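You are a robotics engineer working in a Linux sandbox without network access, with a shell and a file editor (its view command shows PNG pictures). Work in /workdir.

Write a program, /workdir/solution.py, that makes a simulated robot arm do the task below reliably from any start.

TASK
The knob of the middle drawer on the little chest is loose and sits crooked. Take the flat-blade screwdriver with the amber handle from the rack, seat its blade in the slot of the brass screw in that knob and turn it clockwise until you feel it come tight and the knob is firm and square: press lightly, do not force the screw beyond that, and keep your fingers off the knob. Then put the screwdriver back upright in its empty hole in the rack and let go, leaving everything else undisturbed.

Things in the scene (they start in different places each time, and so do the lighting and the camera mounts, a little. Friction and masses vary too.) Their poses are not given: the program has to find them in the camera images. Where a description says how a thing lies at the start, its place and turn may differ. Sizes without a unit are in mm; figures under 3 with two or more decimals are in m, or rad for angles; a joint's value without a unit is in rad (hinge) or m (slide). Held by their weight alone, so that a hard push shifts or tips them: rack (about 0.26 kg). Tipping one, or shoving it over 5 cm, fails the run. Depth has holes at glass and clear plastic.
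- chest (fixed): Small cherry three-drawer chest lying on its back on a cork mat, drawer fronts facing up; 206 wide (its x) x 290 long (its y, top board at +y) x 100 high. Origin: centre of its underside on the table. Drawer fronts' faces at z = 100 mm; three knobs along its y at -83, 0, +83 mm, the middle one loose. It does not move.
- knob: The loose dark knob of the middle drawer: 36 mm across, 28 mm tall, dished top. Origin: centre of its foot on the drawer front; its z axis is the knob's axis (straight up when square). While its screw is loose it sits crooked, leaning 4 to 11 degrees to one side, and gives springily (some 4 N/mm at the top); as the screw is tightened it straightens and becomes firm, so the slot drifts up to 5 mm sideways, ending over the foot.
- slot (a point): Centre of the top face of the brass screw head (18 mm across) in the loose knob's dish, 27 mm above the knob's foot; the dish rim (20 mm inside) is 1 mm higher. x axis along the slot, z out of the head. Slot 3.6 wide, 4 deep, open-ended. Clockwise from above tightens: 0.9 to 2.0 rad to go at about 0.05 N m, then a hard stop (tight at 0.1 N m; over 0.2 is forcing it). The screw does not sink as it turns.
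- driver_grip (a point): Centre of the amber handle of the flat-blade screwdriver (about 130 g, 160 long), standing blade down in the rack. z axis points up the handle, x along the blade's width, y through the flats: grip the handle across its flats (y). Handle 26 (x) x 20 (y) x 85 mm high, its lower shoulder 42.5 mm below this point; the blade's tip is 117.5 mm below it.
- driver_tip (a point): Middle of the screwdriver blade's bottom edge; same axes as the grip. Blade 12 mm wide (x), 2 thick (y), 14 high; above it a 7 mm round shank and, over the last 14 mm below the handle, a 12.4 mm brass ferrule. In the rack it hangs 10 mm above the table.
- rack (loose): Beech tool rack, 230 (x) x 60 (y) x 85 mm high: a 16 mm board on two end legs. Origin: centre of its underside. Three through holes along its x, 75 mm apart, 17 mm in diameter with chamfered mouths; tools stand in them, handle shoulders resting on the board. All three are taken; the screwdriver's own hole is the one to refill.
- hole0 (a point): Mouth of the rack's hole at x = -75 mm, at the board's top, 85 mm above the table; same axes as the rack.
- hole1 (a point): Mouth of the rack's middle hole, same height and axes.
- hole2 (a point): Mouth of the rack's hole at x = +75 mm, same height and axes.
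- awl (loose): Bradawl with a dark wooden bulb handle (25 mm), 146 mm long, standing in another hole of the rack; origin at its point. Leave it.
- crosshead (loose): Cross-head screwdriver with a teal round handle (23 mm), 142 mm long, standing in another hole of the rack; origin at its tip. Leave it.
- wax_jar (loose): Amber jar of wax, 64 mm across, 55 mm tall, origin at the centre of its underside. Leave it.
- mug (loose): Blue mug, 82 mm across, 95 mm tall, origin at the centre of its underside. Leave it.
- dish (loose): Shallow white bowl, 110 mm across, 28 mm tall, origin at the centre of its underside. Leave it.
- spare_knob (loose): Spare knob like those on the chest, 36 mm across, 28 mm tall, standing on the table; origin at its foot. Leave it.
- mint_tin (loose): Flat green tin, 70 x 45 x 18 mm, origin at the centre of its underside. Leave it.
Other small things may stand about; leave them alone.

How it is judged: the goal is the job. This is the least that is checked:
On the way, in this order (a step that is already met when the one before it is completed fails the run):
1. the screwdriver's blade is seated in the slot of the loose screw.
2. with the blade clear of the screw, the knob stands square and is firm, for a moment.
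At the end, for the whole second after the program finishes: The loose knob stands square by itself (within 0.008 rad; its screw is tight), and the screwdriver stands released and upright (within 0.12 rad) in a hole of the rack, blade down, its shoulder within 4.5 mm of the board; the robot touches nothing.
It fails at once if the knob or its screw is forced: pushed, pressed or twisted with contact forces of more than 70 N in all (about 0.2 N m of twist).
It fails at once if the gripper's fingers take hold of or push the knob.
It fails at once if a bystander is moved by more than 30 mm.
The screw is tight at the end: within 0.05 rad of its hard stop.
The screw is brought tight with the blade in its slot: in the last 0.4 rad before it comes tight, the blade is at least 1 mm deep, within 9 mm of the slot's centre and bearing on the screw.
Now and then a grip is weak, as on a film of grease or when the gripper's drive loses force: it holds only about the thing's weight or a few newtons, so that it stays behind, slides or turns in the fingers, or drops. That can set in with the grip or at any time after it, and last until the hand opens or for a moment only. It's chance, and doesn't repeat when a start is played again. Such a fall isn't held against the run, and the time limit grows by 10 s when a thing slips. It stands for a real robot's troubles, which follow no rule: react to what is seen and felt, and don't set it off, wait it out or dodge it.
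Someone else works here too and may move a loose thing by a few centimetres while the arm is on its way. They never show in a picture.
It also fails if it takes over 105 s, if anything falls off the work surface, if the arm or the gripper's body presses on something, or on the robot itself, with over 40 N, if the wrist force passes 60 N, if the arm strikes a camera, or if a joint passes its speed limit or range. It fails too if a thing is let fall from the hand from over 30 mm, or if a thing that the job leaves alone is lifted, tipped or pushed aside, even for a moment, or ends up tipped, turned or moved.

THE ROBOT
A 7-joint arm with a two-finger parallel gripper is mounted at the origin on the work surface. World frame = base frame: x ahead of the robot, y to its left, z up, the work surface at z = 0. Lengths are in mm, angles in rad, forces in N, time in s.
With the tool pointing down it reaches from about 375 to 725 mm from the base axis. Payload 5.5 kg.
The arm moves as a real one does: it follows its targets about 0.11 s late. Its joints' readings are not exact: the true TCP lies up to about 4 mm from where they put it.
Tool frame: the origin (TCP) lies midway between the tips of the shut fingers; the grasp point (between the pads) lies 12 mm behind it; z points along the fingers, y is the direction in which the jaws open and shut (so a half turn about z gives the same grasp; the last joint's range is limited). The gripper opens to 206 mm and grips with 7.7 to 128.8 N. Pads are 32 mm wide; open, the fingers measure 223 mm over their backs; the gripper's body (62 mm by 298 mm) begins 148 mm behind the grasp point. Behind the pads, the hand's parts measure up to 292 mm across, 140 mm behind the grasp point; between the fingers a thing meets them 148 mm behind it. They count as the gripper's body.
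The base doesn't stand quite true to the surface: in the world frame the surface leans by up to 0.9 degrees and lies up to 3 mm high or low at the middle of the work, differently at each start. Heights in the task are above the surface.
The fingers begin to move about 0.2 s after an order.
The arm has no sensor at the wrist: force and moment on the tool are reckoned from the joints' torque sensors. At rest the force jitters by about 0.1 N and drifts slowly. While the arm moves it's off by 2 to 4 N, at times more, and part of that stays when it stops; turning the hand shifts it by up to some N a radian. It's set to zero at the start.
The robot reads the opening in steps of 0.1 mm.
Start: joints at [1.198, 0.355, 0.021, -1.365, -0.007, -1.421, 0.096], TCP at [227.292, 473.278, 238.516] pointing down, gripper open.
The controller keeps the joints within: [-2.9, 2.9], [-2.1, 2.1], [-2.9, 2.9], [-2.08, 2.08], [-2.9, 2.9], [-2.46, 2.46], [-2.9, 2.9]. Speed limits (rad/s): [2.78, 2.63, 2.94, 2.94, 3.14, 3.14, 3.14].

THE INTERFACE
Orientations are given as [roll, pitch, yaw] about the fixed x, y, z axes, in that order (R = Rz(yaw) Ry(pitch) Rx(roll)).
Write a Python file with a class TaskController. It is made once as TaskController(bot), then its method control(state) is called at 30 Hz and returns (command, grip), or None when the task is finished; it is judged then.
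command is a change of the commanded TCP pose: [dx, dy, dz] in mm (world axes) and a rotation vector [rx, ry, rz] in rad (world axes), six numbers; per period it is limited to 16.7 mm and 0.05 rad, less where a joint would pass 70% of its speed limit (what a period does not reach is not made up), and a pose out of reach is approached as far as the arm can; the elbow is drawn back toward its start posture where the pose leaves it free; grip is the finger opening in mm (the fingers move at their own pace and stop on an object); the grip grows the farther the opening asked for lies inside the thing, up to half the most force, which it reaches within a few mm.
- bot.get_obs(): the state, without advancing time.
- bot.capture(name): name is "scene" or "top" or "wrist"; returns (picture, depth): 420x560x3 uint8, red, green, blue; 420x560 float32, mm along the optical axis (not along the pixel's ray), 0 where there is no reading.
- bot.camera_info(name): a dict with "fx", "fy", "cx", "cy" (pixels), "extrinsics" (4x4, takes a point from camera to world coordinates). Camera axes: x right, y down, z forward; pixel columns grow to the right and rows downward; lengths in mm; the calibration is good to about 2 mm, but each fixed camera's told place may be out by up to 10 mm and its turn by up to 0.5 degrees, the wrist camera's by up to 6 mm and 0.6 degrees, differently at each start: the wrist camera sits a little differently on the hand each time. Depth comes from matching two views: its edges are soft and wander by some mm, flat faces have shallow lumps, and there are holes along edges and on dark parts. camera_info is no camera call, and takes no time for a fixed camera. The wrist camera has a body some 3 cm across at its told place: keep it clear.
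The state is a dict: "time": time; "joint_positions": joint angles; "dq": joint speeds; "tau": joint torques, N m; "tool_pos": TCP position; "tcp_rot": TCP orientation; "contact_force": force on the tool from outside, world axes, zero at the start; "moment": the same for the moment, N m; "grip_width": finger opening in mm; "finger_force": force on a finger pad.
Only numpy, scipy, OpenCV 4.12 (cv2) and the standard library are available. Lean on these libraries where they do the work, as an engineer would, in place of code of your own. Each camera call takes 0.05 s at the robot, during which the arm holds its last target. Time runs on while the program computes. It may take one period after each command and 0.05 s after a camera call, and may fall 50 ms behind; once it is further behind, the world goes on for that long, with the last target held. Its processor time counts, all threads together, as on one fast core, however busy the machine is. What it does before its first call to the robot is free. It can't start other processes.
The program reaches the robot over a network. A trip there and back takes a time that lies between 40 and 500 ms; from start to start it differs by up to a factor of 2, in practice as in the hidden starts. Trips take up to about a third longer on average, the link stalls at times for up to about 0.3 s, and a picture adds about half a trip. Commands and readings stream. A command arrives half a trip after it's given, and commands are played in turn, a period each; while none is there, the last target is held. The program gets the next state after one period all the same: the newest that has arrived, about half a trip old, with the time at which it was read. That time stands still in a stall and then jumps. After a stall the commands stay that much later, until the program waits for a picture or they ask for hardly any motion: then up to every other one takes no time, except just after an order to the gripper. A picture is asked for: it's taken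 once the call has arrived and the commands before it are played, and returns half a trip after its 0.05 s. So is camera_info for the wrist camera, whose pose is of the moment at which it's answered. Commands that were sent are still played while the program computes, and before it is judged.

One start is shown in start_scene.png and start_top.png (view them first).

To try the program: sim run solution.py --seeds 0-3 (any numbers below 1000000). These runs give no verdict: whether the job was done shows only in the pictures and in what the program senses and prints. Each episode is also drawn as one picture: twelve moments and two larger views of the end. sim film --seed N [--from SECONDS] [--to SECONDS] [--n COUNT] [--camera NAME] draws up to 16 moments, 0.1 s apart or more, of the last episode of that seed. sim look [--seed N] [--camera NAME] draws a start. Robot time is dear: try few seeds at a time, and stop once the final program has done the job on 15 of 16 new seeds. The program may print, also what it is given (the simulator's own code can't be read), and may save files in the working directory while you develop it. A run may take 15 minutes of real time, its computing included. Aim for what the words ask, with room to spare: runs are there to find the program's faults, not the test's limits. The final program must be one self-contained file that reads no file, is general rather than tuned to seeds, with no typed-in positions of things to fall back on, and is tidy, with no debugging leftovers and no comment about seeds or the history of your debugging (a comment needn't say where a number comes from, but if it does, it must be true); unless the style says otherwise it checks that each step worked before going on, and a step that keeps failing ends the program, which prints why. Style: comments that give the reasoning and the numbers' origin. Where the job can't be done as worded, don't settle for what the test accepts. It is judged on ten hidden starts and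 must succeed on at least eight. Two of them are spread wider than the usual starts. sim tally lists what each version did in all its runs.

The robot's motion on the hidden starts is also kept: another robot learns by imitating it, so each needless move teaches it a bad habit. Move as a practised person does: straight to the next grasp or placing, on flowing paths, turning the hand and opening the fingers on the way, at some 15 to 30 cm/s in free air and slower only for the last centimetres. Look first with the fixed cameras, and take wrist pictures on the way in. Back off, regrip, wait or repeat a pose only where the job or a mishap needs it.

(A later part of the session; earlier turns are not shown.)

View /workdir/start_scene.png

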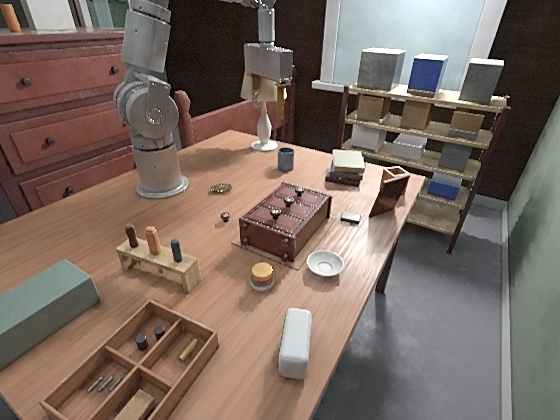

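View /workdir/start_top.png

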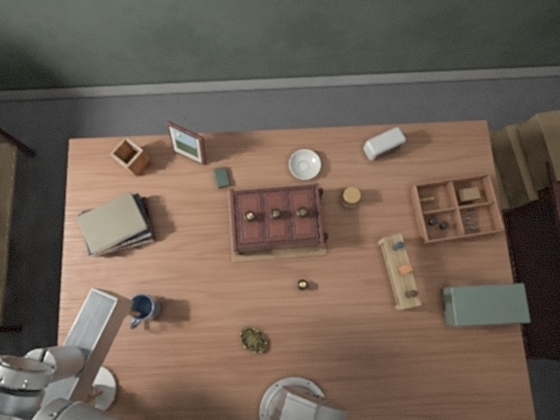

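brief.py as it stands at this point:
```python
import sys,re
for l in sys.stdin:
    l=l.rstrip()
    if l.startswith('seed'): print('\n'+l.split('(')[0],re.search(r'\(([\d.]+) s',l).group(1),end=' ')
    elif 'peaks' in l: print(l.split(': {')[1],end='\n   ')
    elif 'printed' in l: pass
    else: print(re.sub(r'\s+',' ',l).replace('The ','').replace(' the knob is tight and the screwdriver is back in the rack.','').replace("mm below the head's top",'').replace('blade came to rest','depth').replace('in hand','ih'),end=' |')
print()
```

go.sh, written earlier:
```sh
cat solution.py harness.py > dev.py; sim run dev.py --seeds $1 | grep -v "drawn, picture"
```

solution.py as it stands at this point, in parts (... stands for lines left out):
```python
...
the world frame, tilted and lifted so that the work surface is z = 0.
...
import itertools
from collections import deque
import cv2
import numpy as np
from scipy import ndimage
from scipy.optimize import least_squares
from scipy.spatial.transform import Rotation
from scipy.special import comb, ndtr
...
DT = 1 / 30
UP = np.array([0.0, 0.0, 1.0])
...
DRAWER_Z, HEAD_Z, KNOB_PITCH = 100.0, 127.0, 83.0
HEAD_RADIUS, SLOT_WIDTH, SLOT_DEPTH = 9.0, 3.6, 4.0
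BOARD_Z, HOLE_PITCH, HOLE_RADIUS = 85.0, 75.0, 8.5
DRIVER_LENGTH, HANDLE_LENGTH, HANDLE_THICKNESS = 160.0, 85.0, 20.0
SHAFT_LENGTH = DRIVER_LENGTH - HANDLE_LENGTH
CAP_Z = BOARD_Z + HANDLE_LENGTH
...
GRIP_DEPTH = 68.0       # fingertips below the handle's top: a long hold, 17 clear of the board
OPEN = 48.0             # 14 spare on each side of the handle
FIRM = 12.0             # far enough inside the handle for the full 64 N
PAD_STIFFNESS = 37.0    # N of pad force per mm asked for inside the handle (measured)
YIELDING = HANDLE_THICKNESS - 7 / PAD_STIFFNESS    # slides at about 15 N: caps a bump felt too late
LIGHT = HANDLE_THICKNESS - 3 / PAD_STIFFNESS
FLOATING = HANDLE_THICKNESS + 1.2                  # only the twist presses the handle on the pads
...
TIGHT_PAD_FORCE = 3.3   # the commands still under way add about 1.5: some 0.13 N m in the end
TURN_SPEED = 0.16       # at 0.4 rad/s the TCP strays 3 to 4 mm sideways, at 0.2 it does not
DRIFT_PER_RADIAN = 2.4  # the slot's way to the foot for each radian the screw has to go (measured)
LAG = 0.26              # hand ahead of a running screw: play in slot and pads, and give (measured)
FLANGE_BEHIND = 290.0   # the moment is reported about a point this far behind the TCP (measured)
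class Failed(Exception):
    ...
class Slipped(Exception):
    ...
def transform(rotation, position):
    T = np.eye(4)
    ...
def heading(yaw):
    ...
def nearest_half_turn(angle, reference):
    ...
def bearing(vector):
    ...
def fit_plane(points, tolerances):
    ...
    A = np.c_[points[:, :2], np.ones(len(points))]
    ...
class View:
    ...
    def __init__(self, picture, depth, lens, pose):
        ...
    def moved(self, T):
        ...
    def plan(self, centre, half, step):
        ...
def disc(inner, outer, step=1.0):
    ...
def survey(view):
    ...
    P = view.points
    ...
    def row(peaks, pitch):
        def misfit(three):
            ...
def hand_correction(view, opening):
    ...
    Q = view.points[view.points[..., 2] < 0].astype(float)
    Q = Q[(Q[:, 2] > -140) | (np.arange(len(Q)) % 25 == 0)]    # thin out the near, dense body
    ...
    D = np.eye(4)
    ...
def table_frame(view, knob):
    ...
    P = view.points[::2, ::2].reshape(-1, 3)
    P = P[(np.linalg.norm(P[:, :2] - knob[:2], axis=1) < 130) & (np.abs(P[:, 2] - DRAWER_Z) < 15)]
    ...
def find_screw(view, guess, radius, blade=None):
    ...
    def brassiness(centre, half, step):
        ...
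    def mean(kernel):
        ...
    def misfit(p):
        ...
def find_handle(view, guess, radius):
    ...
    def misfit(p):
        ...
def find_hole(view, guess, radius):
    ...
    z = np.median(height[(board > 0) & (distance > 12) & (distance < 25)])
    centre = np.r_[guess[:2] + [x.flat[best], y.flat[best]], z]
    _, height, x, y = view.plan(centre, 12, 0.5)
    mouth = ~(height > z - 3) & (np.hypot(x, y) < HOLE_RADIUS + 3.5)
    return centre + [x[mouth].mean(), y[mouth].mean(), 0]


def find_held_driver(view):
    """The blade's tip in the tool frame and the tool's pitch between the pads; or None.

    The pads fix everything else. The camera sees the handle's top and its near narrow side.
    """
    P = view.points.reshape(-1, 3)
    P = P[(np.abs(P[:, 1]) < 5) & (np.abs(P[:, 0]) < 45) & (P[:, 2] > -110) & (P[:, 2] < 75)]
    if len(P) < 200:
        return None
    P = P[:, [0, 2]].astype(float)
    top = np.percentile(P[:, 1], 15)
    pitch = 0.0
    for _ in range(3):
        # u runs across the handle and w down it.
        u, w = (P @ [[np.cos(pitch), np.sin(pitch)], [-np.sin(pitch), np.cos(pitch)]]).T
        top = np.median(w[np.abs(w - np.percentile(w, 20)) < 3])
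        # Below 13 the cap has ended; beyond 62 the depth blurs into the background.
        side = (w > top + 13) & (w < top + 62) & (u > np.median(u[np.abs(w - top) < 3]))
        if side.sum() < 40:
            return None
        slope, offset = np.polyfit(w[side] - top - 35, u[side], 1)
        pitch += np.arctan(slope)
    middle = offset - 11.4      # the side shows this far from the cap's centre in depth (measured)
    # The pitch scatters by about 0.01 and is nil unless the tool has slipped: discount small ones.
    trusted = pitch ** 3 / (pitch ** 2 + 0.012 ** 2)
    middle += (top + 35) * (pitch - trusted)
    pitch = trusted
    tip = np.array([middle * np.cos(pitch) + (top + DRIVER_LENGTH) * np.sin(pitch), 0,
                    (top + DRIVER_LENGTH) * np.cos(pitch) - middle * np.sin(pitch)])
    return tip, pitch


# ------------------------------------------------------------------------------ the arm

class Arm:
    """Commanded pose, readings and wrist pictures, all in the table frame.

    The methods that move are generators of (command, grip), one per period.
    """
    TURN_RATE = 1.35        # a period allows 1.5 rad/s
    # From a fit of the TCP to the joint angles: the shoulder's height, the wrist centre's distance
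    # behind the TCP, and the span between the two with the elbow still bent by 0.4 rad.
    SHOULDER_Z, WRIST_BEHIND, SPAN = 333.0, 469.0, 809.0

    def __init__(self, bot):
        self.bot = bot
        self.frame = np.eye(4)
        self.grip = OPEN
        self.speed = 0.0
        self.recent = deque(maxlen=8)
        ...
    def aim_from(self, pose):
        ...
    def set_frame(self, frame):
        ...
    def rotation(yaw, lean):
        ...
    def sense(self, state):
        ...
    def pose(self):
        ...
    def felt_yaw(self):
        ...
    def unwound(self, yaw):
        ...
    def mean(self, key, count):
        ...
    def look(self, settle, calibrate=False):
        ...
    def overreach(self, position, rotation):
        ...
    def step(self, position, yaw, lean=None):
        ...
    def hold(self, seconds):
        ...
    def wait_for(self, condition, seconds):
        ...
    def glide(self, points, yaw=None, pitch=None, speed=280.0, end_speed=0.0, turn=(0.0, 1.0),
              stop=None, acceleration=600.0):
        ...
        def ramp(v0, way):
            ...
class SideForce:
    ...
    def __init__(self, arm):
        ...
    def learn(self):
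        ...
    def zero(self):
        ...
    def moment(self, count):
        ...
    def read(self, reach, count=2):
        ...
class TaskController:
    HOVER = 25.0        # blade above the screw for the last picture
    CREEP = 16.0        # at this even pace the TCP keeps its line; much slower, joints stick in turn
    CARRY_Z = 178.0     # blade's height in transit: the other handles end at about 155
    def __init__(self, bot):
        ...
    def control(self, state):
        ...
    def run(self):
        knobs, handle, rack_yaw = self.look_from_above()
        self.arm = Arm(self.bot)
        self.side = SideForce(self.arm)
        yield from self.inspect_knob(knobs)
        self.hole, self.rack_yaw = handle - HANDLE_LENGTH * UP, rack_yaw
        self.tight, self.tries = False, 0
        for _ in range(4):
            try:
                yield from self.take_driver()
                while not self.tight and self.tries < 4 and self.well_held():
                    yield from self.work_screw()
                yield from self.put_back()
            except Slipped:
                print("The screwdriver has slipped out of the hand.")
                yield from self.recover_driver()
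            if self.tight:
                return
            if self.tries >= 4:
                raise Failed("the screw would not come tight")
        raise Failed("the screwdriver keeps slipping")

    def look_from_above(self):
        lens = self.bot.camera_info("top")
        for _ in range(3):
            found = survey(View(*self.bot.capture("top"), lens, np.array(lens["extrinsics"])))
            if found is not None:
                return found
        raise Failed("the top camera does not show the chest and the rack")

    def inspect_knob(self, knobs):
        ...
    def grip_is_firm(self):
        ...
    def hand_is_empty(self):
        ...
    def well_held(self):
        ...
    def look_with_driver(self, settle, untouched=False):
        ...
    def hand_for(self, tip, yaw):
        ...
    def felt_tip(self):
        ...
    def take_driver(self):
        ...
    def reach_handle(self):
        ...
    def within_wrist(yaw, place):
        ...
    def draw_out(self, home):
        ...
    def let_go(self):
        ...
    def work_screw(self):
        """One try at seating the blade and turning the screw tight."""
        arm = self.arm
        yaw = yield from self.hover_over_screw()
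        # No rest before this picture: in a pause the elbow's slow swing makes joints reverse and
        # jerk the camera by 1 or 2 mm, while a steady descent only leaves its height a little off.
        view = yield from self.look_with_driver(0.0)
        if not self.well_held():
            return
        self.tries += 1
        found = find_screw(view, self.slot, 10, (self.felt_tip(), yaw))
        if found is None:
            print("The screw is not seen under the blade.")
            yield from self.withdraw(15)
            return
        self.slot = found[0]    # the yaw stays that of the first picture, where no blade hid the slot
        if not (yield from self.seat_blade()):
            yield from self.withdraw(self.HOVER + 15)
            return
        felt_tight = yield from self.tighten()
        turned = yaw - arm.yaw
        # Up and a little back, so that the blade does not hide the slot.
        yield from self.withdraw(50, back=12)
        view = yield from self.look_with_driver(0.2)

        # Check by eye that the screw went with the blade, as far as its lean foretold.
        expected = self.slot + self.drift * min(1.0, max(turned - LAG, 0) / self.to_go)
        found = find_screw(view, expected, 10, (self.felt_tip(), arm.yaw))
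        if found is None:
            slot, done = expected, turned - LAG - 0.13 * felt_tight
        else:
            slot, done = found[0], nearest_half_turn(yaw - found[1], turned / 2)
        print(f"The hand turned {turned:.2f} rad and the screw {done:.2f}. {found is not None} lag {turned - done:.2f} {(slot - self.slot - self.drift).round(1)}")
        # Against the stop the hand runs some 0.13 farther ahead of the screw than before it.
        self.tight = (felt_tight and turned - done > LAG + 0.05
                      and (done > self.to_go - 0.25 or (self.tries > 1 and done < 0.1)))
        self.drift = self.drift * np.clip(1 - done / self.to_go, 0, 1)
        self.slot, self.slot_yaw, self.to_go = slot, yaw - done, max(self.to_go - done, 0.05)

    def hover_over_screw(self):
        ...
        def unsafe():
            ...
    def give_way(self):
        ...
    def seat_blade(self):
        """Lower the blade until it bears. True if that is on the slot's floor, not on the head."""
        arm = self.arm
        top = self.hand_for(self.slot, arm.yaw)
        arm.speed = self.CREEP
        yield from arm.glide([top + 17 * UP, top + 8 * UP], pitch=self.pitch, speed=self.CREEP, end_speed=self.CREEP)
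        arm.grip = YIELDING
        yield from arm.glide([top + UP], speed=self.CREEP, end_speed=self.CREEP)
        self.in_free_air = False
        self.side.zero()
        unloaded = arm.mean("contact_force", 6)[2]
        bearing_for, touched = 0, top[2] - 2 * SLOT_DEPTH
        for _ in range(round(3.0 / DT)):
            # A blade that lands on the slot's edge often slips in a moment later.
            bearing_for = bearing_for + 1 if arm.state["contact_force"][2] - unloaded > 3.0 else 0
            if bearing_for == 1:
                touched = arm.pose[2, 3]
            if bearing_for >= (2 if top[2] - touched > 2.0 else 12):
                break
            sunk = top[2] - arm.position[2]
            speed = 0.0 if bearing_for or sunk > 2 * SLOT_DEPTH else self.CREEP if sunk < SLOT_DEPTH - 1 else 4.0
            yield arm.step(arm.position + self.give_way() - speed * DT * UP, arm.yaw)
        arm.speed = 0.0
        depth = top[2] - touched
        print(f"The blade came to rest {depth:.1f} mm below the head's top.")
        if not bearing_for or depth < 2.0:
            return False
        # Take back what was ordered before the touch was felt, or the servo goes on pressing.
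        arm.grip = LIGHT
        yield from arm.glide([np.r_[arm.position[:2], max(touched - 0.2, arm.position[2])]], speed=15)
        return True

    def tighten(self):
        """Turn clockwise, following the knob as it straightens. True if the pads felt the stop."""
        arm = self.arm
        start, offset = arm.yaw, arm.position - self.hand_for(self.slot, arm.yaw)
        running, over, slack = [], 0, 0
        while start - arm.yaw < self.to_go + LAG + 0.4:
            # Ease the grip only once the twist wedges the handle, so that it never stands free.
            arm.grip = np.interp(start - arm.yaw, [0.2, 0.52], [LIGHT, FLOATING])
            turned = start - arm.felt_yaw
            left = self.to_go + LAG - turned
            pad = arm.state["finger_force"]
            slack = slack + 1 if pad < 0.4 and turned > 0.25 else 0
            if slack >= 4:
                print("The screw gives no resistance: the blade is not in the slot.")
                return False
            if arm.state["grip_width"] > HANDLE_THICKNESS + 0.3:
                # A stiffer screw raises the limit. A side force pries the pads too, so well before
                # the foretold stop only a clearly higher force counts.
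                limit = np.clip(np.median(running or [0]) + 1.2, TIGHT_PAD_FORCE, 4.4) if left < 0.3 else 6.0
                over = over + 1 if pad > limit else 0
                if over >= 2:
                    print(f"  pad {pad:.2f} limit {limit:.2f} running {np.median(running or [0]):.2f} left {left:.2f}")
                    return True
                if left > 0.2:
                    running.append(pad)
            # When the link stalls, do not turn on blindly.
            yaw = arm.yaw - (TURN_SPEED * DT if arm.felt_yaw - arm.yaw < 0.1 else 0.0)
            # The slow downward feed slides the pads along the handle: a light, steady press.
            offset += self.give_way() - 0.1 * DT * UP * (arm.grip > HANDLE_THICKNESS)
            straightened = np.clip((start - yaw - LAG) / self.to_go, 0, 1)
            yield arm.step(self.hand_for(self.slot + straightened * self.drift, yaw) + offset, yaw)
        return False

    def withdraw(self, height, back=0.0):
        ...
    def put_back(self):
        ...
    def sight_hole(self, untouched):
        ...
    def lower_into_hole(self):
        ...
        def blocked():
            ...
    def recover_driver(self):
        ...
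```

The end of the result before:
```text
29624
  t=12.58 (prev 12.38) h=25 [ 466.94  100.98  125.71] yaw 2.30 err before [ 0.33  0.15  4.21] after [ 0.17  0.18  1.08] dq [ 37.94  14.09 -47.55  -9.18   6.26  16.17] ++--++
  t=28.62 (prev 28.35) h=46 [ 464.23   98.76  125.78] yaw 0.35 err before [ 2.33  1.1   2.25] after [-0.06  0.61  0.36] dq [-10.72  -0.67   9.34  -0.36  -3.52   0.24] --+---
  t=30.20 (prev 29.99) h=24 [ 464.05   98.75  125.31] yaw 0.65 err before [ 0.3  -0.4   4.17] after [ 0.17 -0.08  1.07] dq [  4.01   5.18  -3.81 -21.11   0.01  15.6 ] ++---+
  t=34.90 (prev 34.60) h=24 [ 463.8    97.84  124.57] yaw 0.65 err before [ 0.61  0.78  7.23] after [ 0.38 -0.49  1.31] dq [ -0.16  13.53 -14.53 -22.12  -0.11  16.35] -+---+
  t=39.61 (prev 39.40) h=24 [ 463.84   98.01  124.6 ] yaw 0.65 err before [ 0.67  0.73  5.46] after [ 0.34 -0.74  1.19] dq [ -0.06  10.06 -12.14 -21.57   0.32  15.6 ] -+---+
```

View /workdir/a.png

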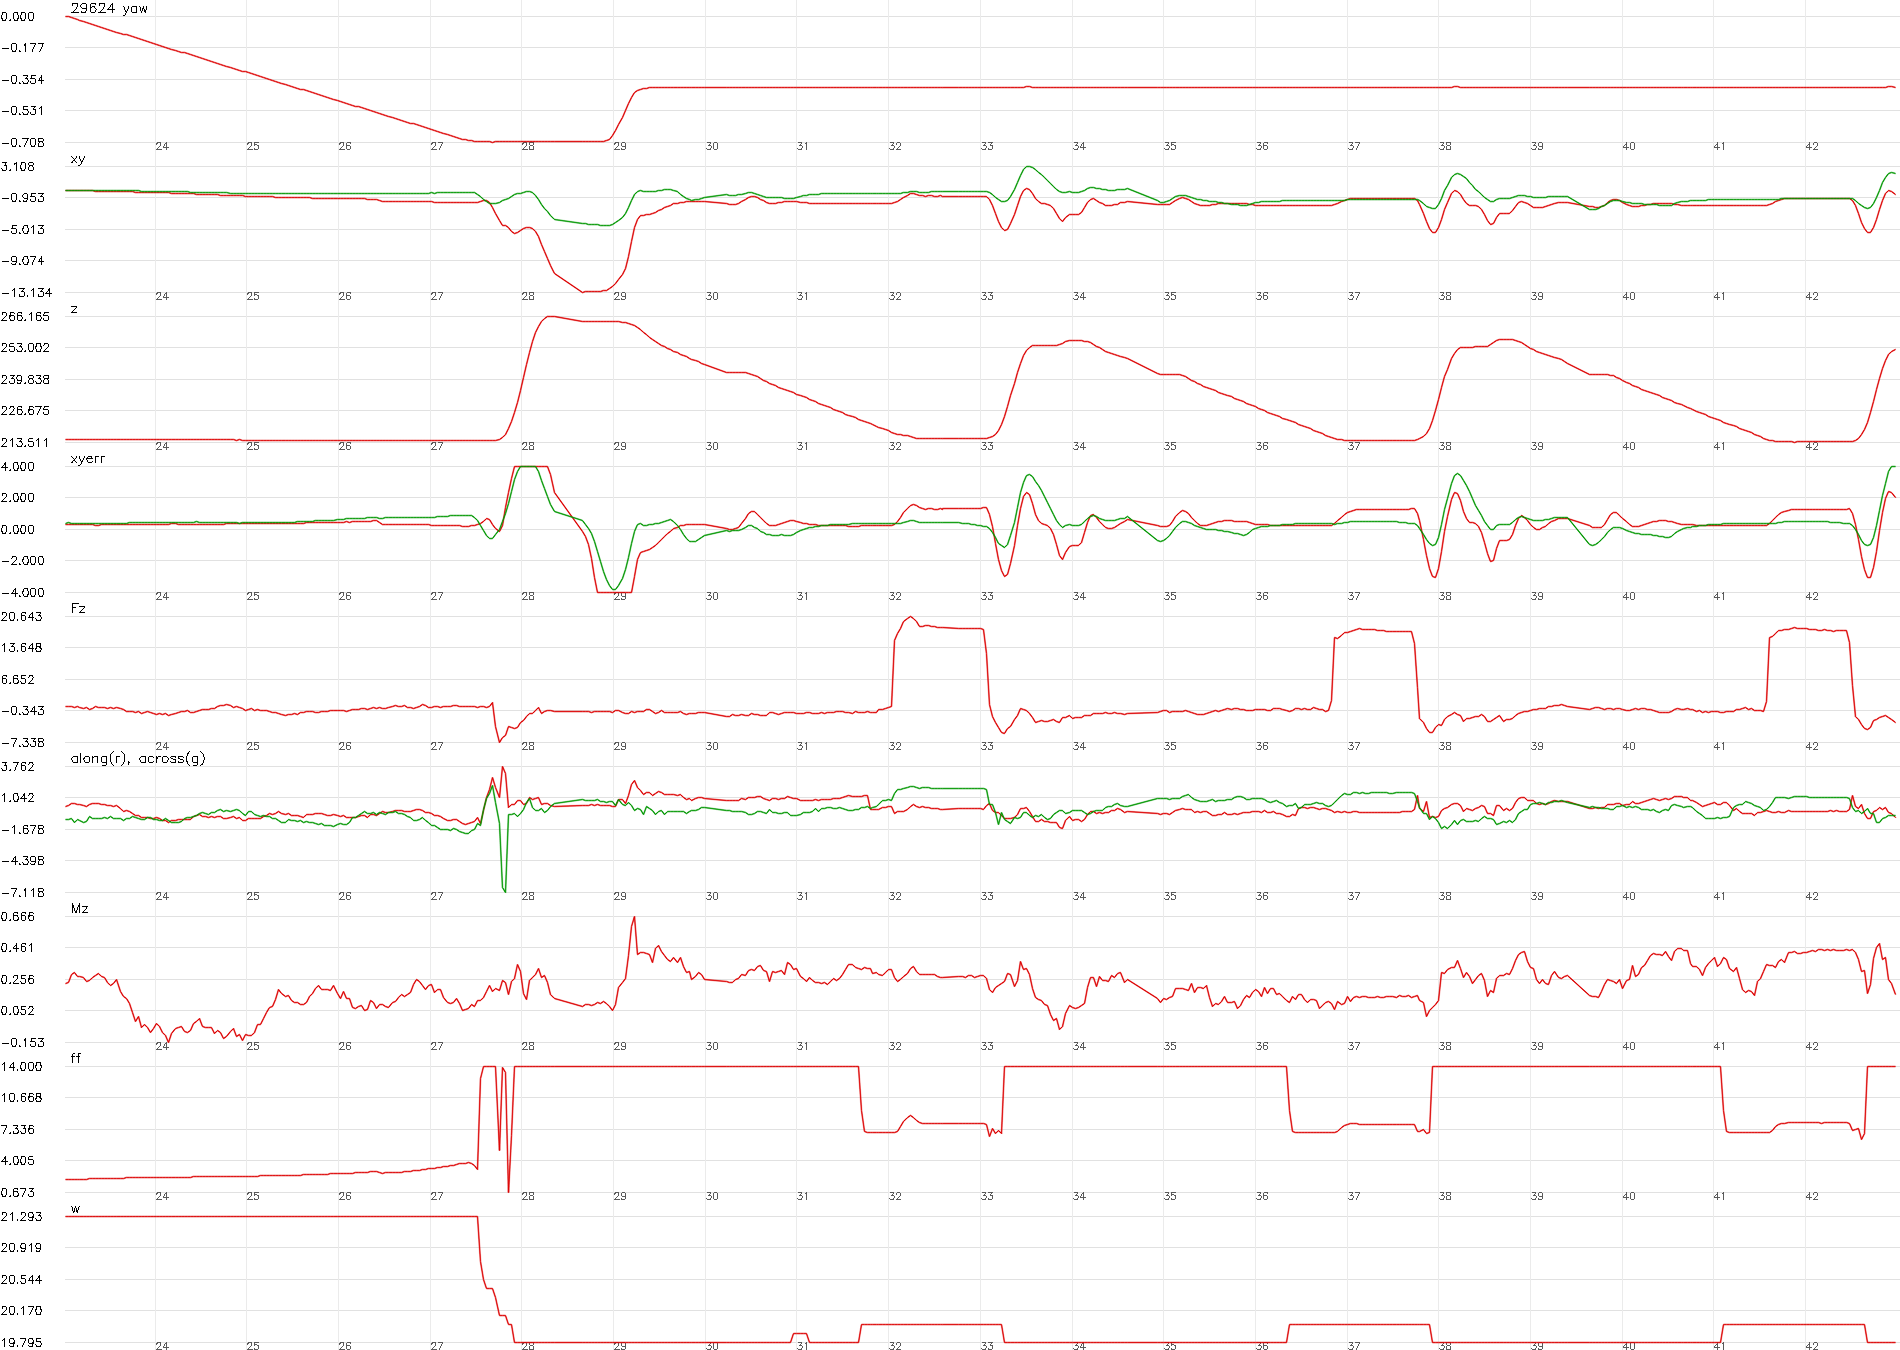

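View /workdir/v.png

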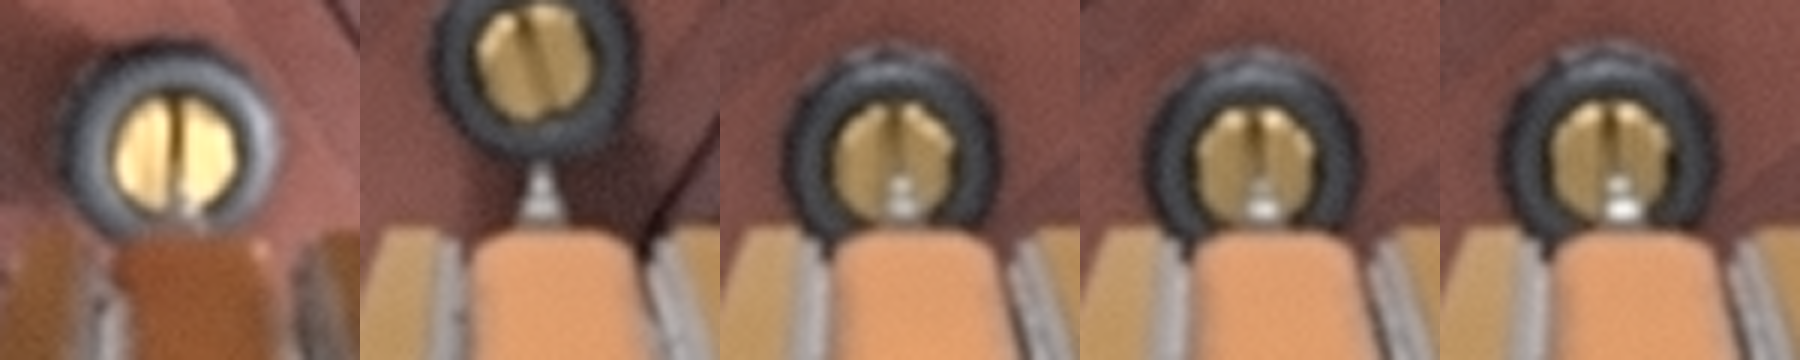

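```bash
cd /workdir; python3 - <<'E'
s=open('solution.py').read()
def rep(a,b):
    global s
    assert s.count(a)==1,a
    s=s.replace(a,b)
rep('''        self.slot = found[0]    # the yaw stays that of the first picture, where no blade hid the slot
''','''        # The pose was read some 0.07 s of descent after the picture. The slot's yaw stays that of
        # the earlier picture, in which no blade hid it.
        self.slot = found[0] + 0.07 * self.CREEP * UP
''')
rep("top[2] - touched > 2.0 else","top[2] - touched > 1.4 else")
rep("if not bearing_for or depth < 2.0:","if not bearing_for or depth < 1.4:")
rep("self.withdraw(self.HOVER + 15)","self.withdraw(self.HOVER + 25)")
rep("self.withdraw(15)","self.withdraw(22)")
rep('''                over = over + 1 if pad > limit else 0
''','''                # The stop shows as a knee: 0.8 N in the last 8 readings. A slow rise needs 1 N more.
                steep = pad - arm.recent[0]["finger_force"] > 0.45
                over = over + 1 if pad > limit + (0.0 if steep else 1.0) else 0
''')
rep("while not self.tight and self.tries < 4 and self.well_held():","while not self.tight and self.may_try_again() and self.well_held():")
rep('''            if self.tries >= 4:
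''','''            if not self.may_try_again():
''')
rep('''    def look_from_above''','''    def may_try_again(self):
        # Another try and the way back to the rack must fit into the 105 s.
        return self.tries < 6 and self.arm.state["time"] + self.to_go / TURN_SPEED < 83

    def look_from_above''')
open('solution.py','w').write(s)
E
sh go.sh 20-29 | python3 brief.py
```

```text

seed 20: ran  38.65 'wrist_N': 20.42, 'joint_speed': 0.29}
    knob leans by 3.6 mm: about 1.50 rad to go. | ih [ 0.7 0. 90.8], pitch 0.002 t=13.3 | depth 3.8 . | pad 3.62 limit 3.30 running 1.20 left -0.14 | ih [ 3.7 0. 90.5], pitch 0.027 t=29.3 | hand turned 1.94 rad and the screw 1.56. True lag 0.38 [ 0.6 1.6 -0.4] | ih [ 3.5 0. 90.5], pitch 0.025 t=32.5 | hole moved [-0.5 2.8 0.6] | final [ 0.5 1.6 85.5] | Done: | id 31249 |
seed 21: ran  35.32 'wrist_N': 13.16, 'joint_speed': 0.4}
    knob leans by 3.2 mm: about 1.33 rad to go. | ih [-1. 0. 92.], pitch -0.004 t=12.3 | depth 3.4 . | pad 3.49 limit 3.30 running 1.33 left -0.05 | ih [ 2.1 0. 91.8], pitch 0.019 t=26.6 | hand turned 1.67 rad and the screw 1.30. True lag 0.38 [0.6 0.7 0.1] | ih [ 3.2 0. 91.8], pitch 0.029 t=29.0 | hole moved [ 1.4 -0. 0.4] | final [-0.6 1. 85.2] | Done: | id 34520 |
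seed 22: ran  38.17 'wrist_N': 17.96, 'joint_speed': 0.3}
    knob leans by 3.6 mm: about 1.48 rad to go. | ih [ 0.4 0. 91.9], pitch -0.000 t=13.5 | depth 4.1 . | pad 3.47 limit 3.30 running 1.19 left -0.09 | ih [ 2.6 0. 91.6], pitch 0.017 t=28.9 | hand turned 1.87 rad and the screw 1.50. True lag 0.36 [-0.2 1.9 -0.7] | ih [ 2.5 0. 91.6], pitch 0.017 t=32.1 | hole moved [-0.4 2.7 0.2] | final [-0.6 1.2 85.6] | Done: | id 30430 |
seed 23: ran  36.78 'wrist_N': 17.02, 'joint_speed': 0.41}
    knob leans by 3.2 mm: about 1.33 rad to go. | ih [-0.1 0. 91.6], pitch -0.000 t=13.4 | depth 2.7 . | pad 3.41 limit 3.30 running 1.18 left -0.05 | ih [ 3.6 0. 90.9], pitch 0.029 t=27.5 | hand turned 1.67 rad and the screw 1.27. True lag 0.40 [ 0.7 -0.3 -0.2] | ih [ 2.8 0. 91. ], pitch 0.025 t=30.6 | hole moved [ 1. 1.3 -0.9] | final [ 0.1 0.1 86.2] | Done: | id 30767 |
seed 24: ran  37.12 'wrist_N': 19.29, 'joint_speed': 0.38}
    knob leans by 3.2 mm: about 1.35 rad to go. | ih [-2.7 0. 88.3], pitch -0.000 t=12.5 | depth 4.4 . | pad 3.51 limit 3.30 running 1.40 left -0.09 | ih [ 0.6 0. 88.6], pitch 0.030 t=27.9 | hand turned 1.77 rad and the screw 1.36. True lag 0.41 [1.6 0.5 0.2] | ih [ 3. 0. 88.6], pitch 0.047 t=30.9 | hole moved [-0.7 2.9 1. ] | final [ 0.2 1. 84.8] | Done: | id 29962 |
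seed 25: ran  42.57 'wrist_N': 15.43, 'joint_speed': 0.32}
    knob leans by 4.9 mm: about 2.00 rad to go. | ih [ 0.6 0. 91.9], pitch -0.000 t=14.2 | depth 3.7 . | pad 3.48 limit 3.30 running 1.49 left -0.07 | ih [ 0.1 0. 90.6], pitch -0.000 t=33.0 | hand turned 2.38 rad and the screw 1.99. True lag 0.39 [-0.1 1. -0. ] | ih [ 0.6 0. 90.6], pitch 0.004 t=36.0 | hole moved [0.5 0.9 1.2] | final [ 0.5 0.8 85. ] | Done: | id 31714 |
seed 26: ran  35.73 'wrist_N': 17.59, 'joint_speed': 0.37}
    knob leans by 2.6 mm: about 1.09 rad to go. | ih [ 1.4 0. 91.6], pitch 0.000 t=13.1 | depth 3.7 . | pad 3.52 limit 3.30 running 1.19 left -0.13 | ih [ 4.8 0. 91.4], pitch 0.030 t=26.5 | hand turned 1.53 rad and the screw 1.13. True lag 0.40 [ 0.1 0.6 -0.1] | ih [ 4.5 0. 91.3], pitch 0.027 t=29.4 | hole moved [1. 2.8 0.4] | final [-0.6 0.4 85.3] | Done: | id 33006 |
seed 27: ran  37.32 'wrist_N': 22.83, 'joint_speed': 0.38}
    knob leans by 2.5 mm: about 1.05 rad to go. | ih [-0.2 0. 91.3], pitch -0.002 t=11.9 | depth 4.0 . | pad 3.33 limit 3.30 running 1.20 left -0.01 | ih [ 5.5 0. 91.8], pitch 0.044 t=24.5 | hand turned 1.37 rad and the screw 0.94. True lag 0.43 [-0.1 0.9 0.1] | ih [ 1.7 0. 91.9], pitch 0.016 t=27.1 | hole moved [-1.6 3.4 0.7] | blade met the rack: trying again. | ih [ 4.9 0. 81.3], pitch 0.064 t=31.1 | hole moved [ 0.2 -0.5 0.6] | final [ 0.1 0.7 84.5] | Done: | id 29157 |
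seed 28: ran  46.85 'wrist_N': 13.39, 'joint_speed': 0.39}
    knob leans by 4.8 mm: about 1.99 rad to go. | ih [ 2.3 0. 89.5], pitch 0.020 t=12.5 | depth 2.6 . | pad 6.38 limit 6.00 running 5.64 left 1.93 | ih [ 1.8 0. 88.1], pitch 0.016 t=18.6 | hand turned 0.36 rad and the screw 0.12. True lag 0.24 [2.8 4.7 0.5] | ih [ 1.8 0. 88.1], pitch 0.015 t=20.2 | depth 3.3 . | pad 3.49 limit 3.30 running 2.00 left -0.03 | ih [ 2. 0. 87.5], pitch 0.017 t=37.9 | hand turned 2.20 rad and the screw 1.81. True lag 0.40 [ 1.5 -0.6 -0.2] | ih [ 1.7 0. 92.4], pitch 0.008 t=40.5 | hole moved [ 0.6 -0.2 -0.5] | final [ 0.5 -0. 85.7] | Done: | id 31068 | WEAK 39.7 39.8 |
seed 29: ran  40.13 'wrist_N': 18.67, 'joint_speed': 0.39}
    knob leans by 4.5 mm: about 1.89 rad to go. | ih [ 1.2 0. 88.3], pitch 0.020 t=13.0 | depth 3.4 . | pad 3.43 limit 3.30 running 1.31 left -0.02 | ih [ 6.2 0. 87.1], pitch 0.065 t=30.8 | hand turned 2.22 rad and the screw 1.86. True lag 0.36 [0.9 0.7 0.3] | ih [ 5.2 0. 87.2], pitch 0.056 t=33.8 | hole moved [-0.1 2.5 -0.5] | final [-0.8 0.7 85.7] | Done: | id 33035 |10 run |
```

```bash
cd /workdir; cat > t17.py <<'E'
from solution import *
import pickle,sys,glob,itertools
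np.set_printoptions(precision=2,suppress=True,linewidth=200)
ids='31249 34520 30430 30767 29962 31714 33006 29157 31068 33035 34602 28945 34089 31367 29904 30491'.split()
for i in ids[:10]:
    log,pics=pickle.load(open('data/r_%s.pkl'%i,'rb'))
    print(i,' '.join('%s@%.1f'%(p[0][:5],p[4]['time']) for p in pics))
log,pics=pickle.load(open('data/r_%s.pkl'%ids[0],'rb'))
for k,g in itertools.groupby(log,key=lambda l:l[3]): g=list(g); print(k,round(g[0][0]['time'],1),end='; ')
print()
D=[]
for i in ids:
    log,pics=pickle.load(open('data/r_%s.pkl'%i,'rb')); out=[]
    for n,im,d,k,st,T,X in pics[1:]:
        if n!='look_with_driver' or X is None: continue
        v=View(im,d,k,X); tip,pitch=find_held_driver(v); ax=np.array([np.sin(pitch),0,np.cos(pitch)]); mid=tip-125*ax
        c=tip-77*ax+[11.5,0,0]
        col,_,x,y=v.plan(c,6,.25); col=col[np.abs(y[:,0])<=5.5]
        g=np.linalg.norm(ndimage.gaussian_filter1d(np.log(col+10),1.5,axis=1,order=1),axis=2).mean(0); g[np.abs(x[0])>3.5]=0; j=np.argmax(g); w=np.clip(g-g[j]*.6,0,None)*(np.abs(np.arange(len(g))-j)<7)
        xs=c[0]+(w@x[0])/w.sum(); out.append((pitch,(xs-mid[0]-11.5)/48,mid[0]))
    out=np.array(out); print(i,'depth',out[:,0]*100,'rgb',out[:,1]*100,'mid',out[:,2]); D.append(out[2]-out[1])
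print(np.mean(D,0)*100,np.std(D,0)*100)
E
OMP_NUM_THREADS=1 python3 t17.py
```

```text
31249 run@0.1 inspe@2.8 reach@5.8 reach@7.5 look_@13.3 look_@29.3 look_@32.5 put_b@37.2
34520 run@0.2 inspe@3.5 reach@5.7 reach@7.5 look_@12.3 look_@26.6 look_@29.0 put_b@33.9
30430 run@0.1 inspe@2.8 reach@6.0 reach@7.7 look_@13.5 look_@28.9 look_@32.1 put_b@36.8
30767 run@0.2 inspe@2.9 reach@5.9 reach@7.8 look_@13.4 look_@27.5 look_@30.6 put_b@35.4
29962 run@0.2 inspe@2.6 reach@5.4 reach@7.2 look_@12.5 look_@27.9 look_@30.9 put_b@35.7
31714 run@0.2 inspe@3.4 reach@6.2 reach@8.0 look_@14.2 look_@33.0 look_@36.0 put_b@41.1
33006 run@0.2 inspe@3.3 reach@6.0 reach@7.9 look_@13.1 look_@26.5 look_@29.4 put_b@34.3
29157 run@0.1 inspe@2.8 reach@5.3 reach@6.9 look_@11.9 look_@24.5 look_@27.1 look_@31.1 put_b@35.9
31068 run@0.2 inspe@3.2 reach@5.7 reach@7.5 look_@12.5 look_@18.6 look_@20.2 look_@37.9 look_@40.5 put_b@45.4
33035 run@0.1 inspe@2.8 reach@5.6 reach@7.3 look_@13.0 look_@30.8 look_@33.8 put_b@38.7
inspect_knob 0.0; reach_handle 2.6; take_driver 7.7; draw_out 8.0; hover_over_screw 9.3; seat_blade 13.1; tighten 15.8; withdraw 27.9; look_with_driver 28.9; sight_hole 29.1; look_with_driver 31.9; lower_into_hole 32.3; let_go 35.5; put_back 35.9;  37.0; 
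31249 depth [0.25 2.7  2.48] rgb [-0.43  2.21  1.58] mid [0.37 0.27 0.37]
34520 depth [-0.38  1.92  2.93] rgb [-0.79 -0.8  -0.75] mid [-0.49 -0.32 -0.46]
30430 depth [-0.05  1.69  1.69] rgb [-0.18 -0.45 -0.22] mid [0.49 0.45 0.43]
30767 depth [-0.03  2.89  2.47] rgb [-0.43 -0.63  0.01] mid [-0.05 -0.06 -0.26]
29962 depth [-0.02  3.03  4.69] rgb [0.66 2.5  1.16] mid [-2.65 -3.21 -2.9 ]
31714 depth [-0.   -0.    0.41] rgb [6.32 0.86 0.52] mid [0.59 0.09 0.07]
33006 depth [0.   3.02 2.73] rgb [-0.92  0.73  0.06] mid [1.37 1.05 1.1 ]
29157 depth [-0.24  4.37  1.57  6.4 ] rgb [-0.64  0.56  1.28  2.05] mid [ 0.12  0.03 -0.21 -3.05]
31068 depth [1.95 1.58 1.52 1.67 0.85] rgb [ 5.61 -1.17  7.86 -3.07 -2.19] mid [-0.17 -0.21 -0.11 -0.06  0.59]
33035 depth [1.99 6.53 5.59] rgb [-0.88  1.53  0.53] mid [-1.3  -2.   -1.82]
34602 depth [2.48 2.27 3.48] rgb [-1.35 -1.91 -2.55] mid [0.9  0.68 0.9 ]
28945 depth [0.05 3.73 2.61] rgb [-0.57  0.73  9.34] mid [ 0.14 -0.13 -0.29]
34089 depth [-0.68 -0.02  0.23] rgb [5.6  0.94 0.11] mid [0.78 0.28 0.25]
31367 depth [-0.01 -3.17 -1.05] rgb [ 5.66 -6.16 -6.37] mid [-0.2   0.68  0.69]
29904 depth [0.02 2.25 2.18] rgb [5.   0.92 0.21] mid [0.79 0.8  0.98]
30491 depth [0.02 2.49 2.43] rgb [ 6.65  0.11 -0.4 ] mid [0.83 0.65 0.73]
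[0.04 0.77 2.57] [ 1.13  3.09 15.4 ]
```

```bash
cd /workdir; cat > t18.py <<'E'
from solution import *
import pickle
ids='31249 34520 30430 30767 29962 31714 33006 29157 33035 34602 31367 30491'.split()
tiles=[]
for i in ids:
    log,pics=pickle.load(open('data/r_%s.pkl'%i,'rb'))
    n,im,d,k,st,T,X=[p for p in pics if p[0]=='look_with_driver'][2]
    v=View(im,d,k,X); tip,pitch=find_held_driver(v); ax=np.array([np.sin(pitch),0,np.cos(pitch)]); mid=tip-125*ax
    c=tip-77*ax+[11.5,0,0]
    col,_,x,y=v.plan(c,6,.25); col=col[np.abs(y[:,0])<=5.5]
    g=np.linalg.norm(ndimage.gaussian_filter1d(np.log(col+10),1.5,axis=1,order=1),axis=2).mean(0); g[np.abs(x[0])>3.5]=0; j=np.argmax(g); w=np.clip(g-g[j]*.6,0,None)*(np.abs(np.arange(len(g))-j)<7)
    p2=(c[0]+(w@x[0])/w.sum()-mid[0]-11.5)/48
    col,_,x,y=v.plan(np.r_[0,0,tip[2]],16,.08); I=cv2.normalize(col[::1,:,::-1],None,0,255,cv2.NORM_MINMAX).astype(np.uint8).copy()
    for xx,cc in ((tip[0],(0,255,0)),(mid[0]+125*p2,(0,0,255))):
        u=int((xx+6+16)/.08); cv2.line(I,(u,150),(u,180),cc,2); cv2.line(I,(u,220),(u,250),cc,2)
    cv2.putText(I,i,(5,15),0,.5,(0,0,0)); tiles.append(I[60:340])
cv2.imwrite('v.png',np.vstack([np.hstack(tiles[j:j+4]) for j in (0,4,8)]))
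E
python3 t18.py
```

View /workdir/v.png

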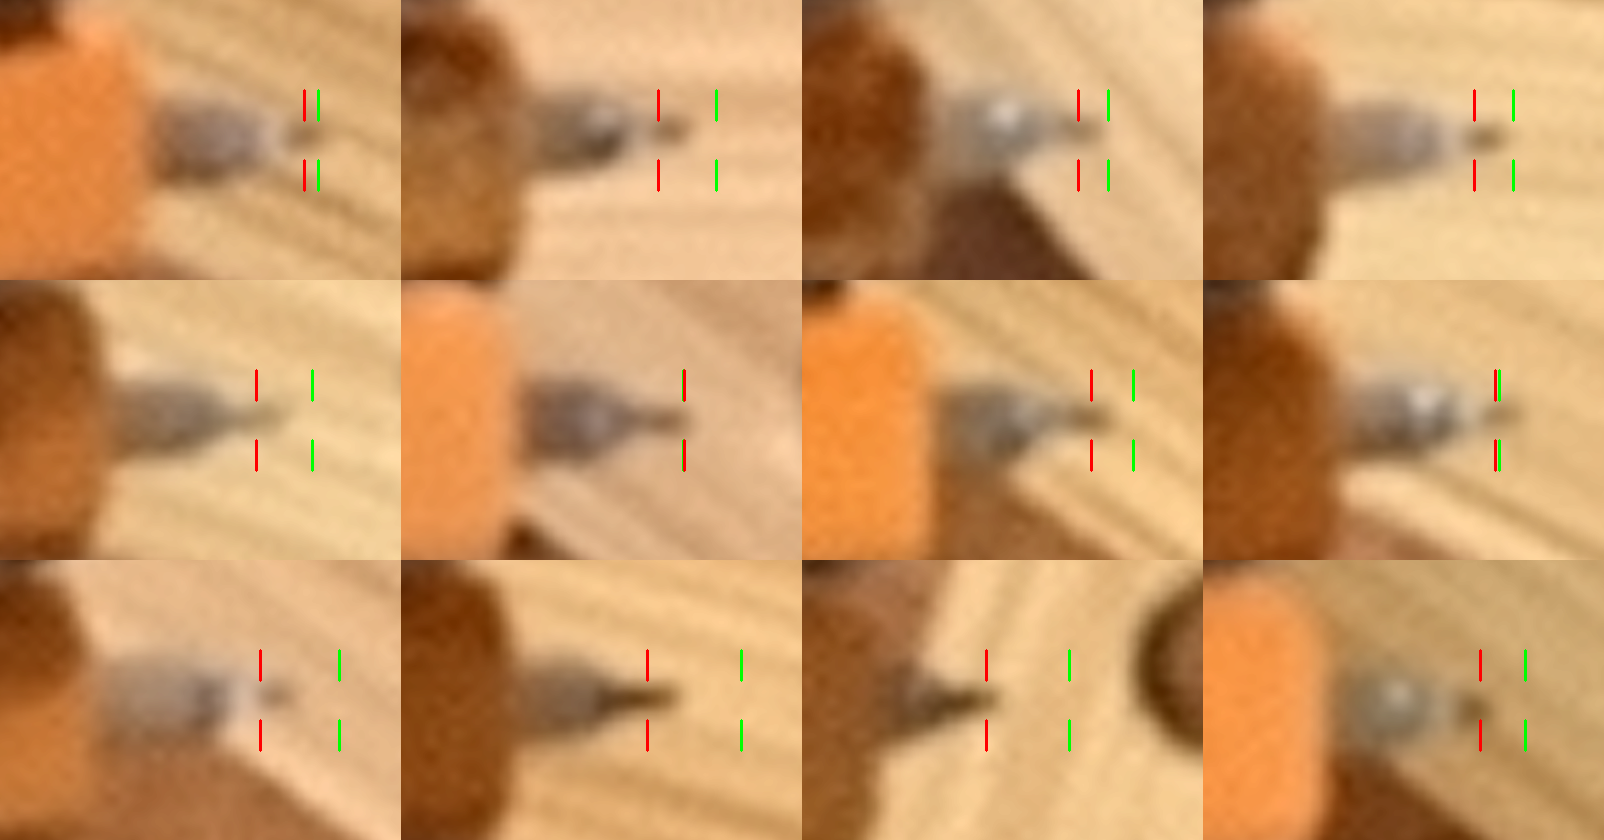

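```bash
cd /workdir; python3 - <<'E'
s=open('solution.py').read()
i=s.index("def find_held_driver"); j=s.index("# ------------------------------------------------------------------------------ the arm")
s=s[:i]+'''def find_held_driver(view):
    """The blade's tip in the tool frame and the tool's pitch between the pads; or None.

    The pads fix everything else. The camera sees the handle's top and its near narrow side.
    """
    P = view.points.reshape(-1, 3)
    P = P[(np.abs(P[:, 1]) < 5) & (np.abs(P[:, 0]) < 45) & (P[:, 2] > -110) & (P[:, 2] < 75)]
    if len(P) < 200:
        return None
    P = P.astype(float)

    def axes(pitch):
        """Across the handle and down it."""
        return np.array([np.cos(pitch), 0, -np.sin(pitch)]), np.array([np.sin(pitch), 0, np.cos(pitch)])

    pitch = 0.0
    for _ in range(3):
        across, down = axes(pitch)
        u, w = P @ across, P @ down
        top = np.median(w[np.abs(w - np.percentile(w, 20)) < 3])
        # Below 13 the cap has ended; beyond 62 the depth blurs into the background.
        side = (w > top + 13) & (w < top + 62) & (u > np.median(u[np.abs(w - top) < 3]))
        if side.sum() < 40:
            return None
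        slope, offset = np.polyfit(w[side] - top - 35, u[side], 1)
        pitch += np.arctan(slope)
    # A point on the axis, 35 below the top. The side shows 11.4 from it in depth (measured).
    middle = (offset - 11.4) * across + (top + 35) * down

    # The lumps in depth leave the pitch out by up to 0.04; the outline of the shoulder, 48 farther
    # down and 10.9 from the axis (measured), is good to 0.006. Find where amber gives way to the
    # steel shank, then the sharpest edge near there.
    across, down = axes(pitch)
    colour, _, x, y = view.plan(middle + 48 * down + 10.9 * across, 7, 0.25)
    x, y = x[0], np.abs(y[:, 0])
    warmth = ((colour[..., 0] - colour[..., 2]) / (colour.sum(2) + 1))[y <= 2.5].mean(0)
    fall = -ndimage.gaussian_filter1d(warmth, 4, order=1) * (np.abs(x) < 4.5)
    edge = np.linalg.norm(ndimage.gaussian_filter1d(colour[y <= 5.5], 1.5, axis=1, order=1), axis=2).mean(0)
    edge *= np.abs(x - x[np.argmax(fall)]) < 1.6
    weight = np.maximum(edge - 0.6 * edge.max(), 0)
    pitch += weight @ x / weight.sum() / 48
    return middle + (DRIVER_LENGTH - 35) * axes(pitch)[1], pitch


'''+s[j:]
open('solution.py','w').write(s)
E
cat > t19.py <<'E'
from solution import *
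import pickle
np.set_printoptions(precision=1,suppress=True,linewidth=200)
ids='31249 34520 30430 30767 29962 31714 33006 29157 31068 33035 34602 28945 34089 31367 29904 30491 29624 32423 27675 33317 32159 34485 30384 30654'.split()
tiles=[]
for i in ids:
    log,pics=pickle.load(open('data/r_%s.pkl'%i,'rb')); out=[]
    ps=[p for p in pics if p[0]=='look_with_driver' and p[6] is not None]
    for j,(n,im,d,k,st,T,X) in enumerate(ps):
        v=View(im,d,k,X); tip,pitch=find_held_driver(v); out.append((tip[0],pitch*100))
        if j==len(ps)-1:
            col,_,x,y=v.plan(np.r_[0,0,tip[2]],16,.1); I=cv2.normalize(col[::1,:,::-1],None,0,255,cv2.NORM_MINMAX).astype(np.uint8).copy()
            u=int((tip[0]+6+16)/.1); cv2.line(I,(u,120),(u,145),(0,0,255),2); cv2.line(I,(u,175),(u,200),(0,0,255),2); cv2.putText(I,i,(5,95),0,.5,(0,0,0)); tiles.append(I[80:240])
    out=np.array(out); print(i,'tip',out[:,0],'pitch',out[:,1])
cv2.imwrite('v.png',np.vstack([np.hstack(tiles[j:j+4]) for j in range(0,24,4)]))
E
python3 t19.py
```

View /workdir/v.png

```text
31249 tip [1.  5.7 4.1] pitch [0.5 4.3 3. ]
34520 tip [-0.3  0.8  0.9] pitch [0.1 0.9 1.1]
30430 tip [1.6 1.9 2.2] pitch [0.9 1.2 1.4]
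30767 tip [0.9 1.7 1.9] pitch [0.8 1.4 1.7]
29962 tip [-0.9  2.8  0.9] pitch [1.4 4.8 3. ]
31714 tip [-0.1  3.   2.9] pitch [-0.6  2.3  2.2]
33006 tip [1.5 3.9 3.2] pitch [0.1 2.3 1.7]
29157 tip [0.3 3.1 3.5 2.2] pitch [0.2 2.5 3.  4.2]
31068 tip [ 0.6  0.3  0.1 -1.  -0.3] pitch [ 0.6  0.4  0.2 -0.7 -0.7]
33035 tip [-0.3  2.5  1.4] pitch [0.8 3.6 2.6]
34602 tip [ 0.9  0.4 -0.1] pitch [-0.  -0.2 -0.8]
28945 tip [0.6 3.4 2.9] pitch [0.4 2.8 2.5]
34089 tip [-0.4  3.5  2. ] pitch [-0.9  2.6  1.4]
31367 tip [-1.1 -5.4 -5.5] pitch [-0.7 -4.8 -5. ]
29904 tip [1.2 3.7 2.8] pitch [0.3 2.3 1.5]
30491 tip [-0.3  3.8  2. ] pitch [-0.9  2.5  1. ]
29624 tip [-0.5  1.6  1.   0.1  0.6  1.6] pitch [-1.2  0.6  0.1 -0.7 -0.3  0.5]
32423 tip [-1.4  0.   3.8  3.1] pitch [-1.2 -0.2  3.3  2.6]
27675 tip [-2.6 -0.9 -0.6 -0.5 -1.2 -1.4] pitch [-2.  -0.6 -0.3 -0.1 -0.8 -0.8]
33317 tip [-0.8  0.9  1.3  1.   3.3  2.2] pitch [-1.3 -0.   0.4 -0.   2.   1.1]
32159 tip [-0.8  0.7  2.8  2.3] pitch [-1.1  0.1  1.6  1.3]
34485 tip [-1.4 -1.7  0.7  1.6  1.3] pitch [-1.5 -1.8  0.1  0.9  0.9]
30384 tip [-3.1 -2.  -0.2 -1.6] pitch [-1.6 -0.9  1.2  0.1]
30654 tip [-1.9  0.1  0.4  1.   1.3  1.3] pitch [-0.5  0.9  1.1  1.5  1.8  1.8]
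```

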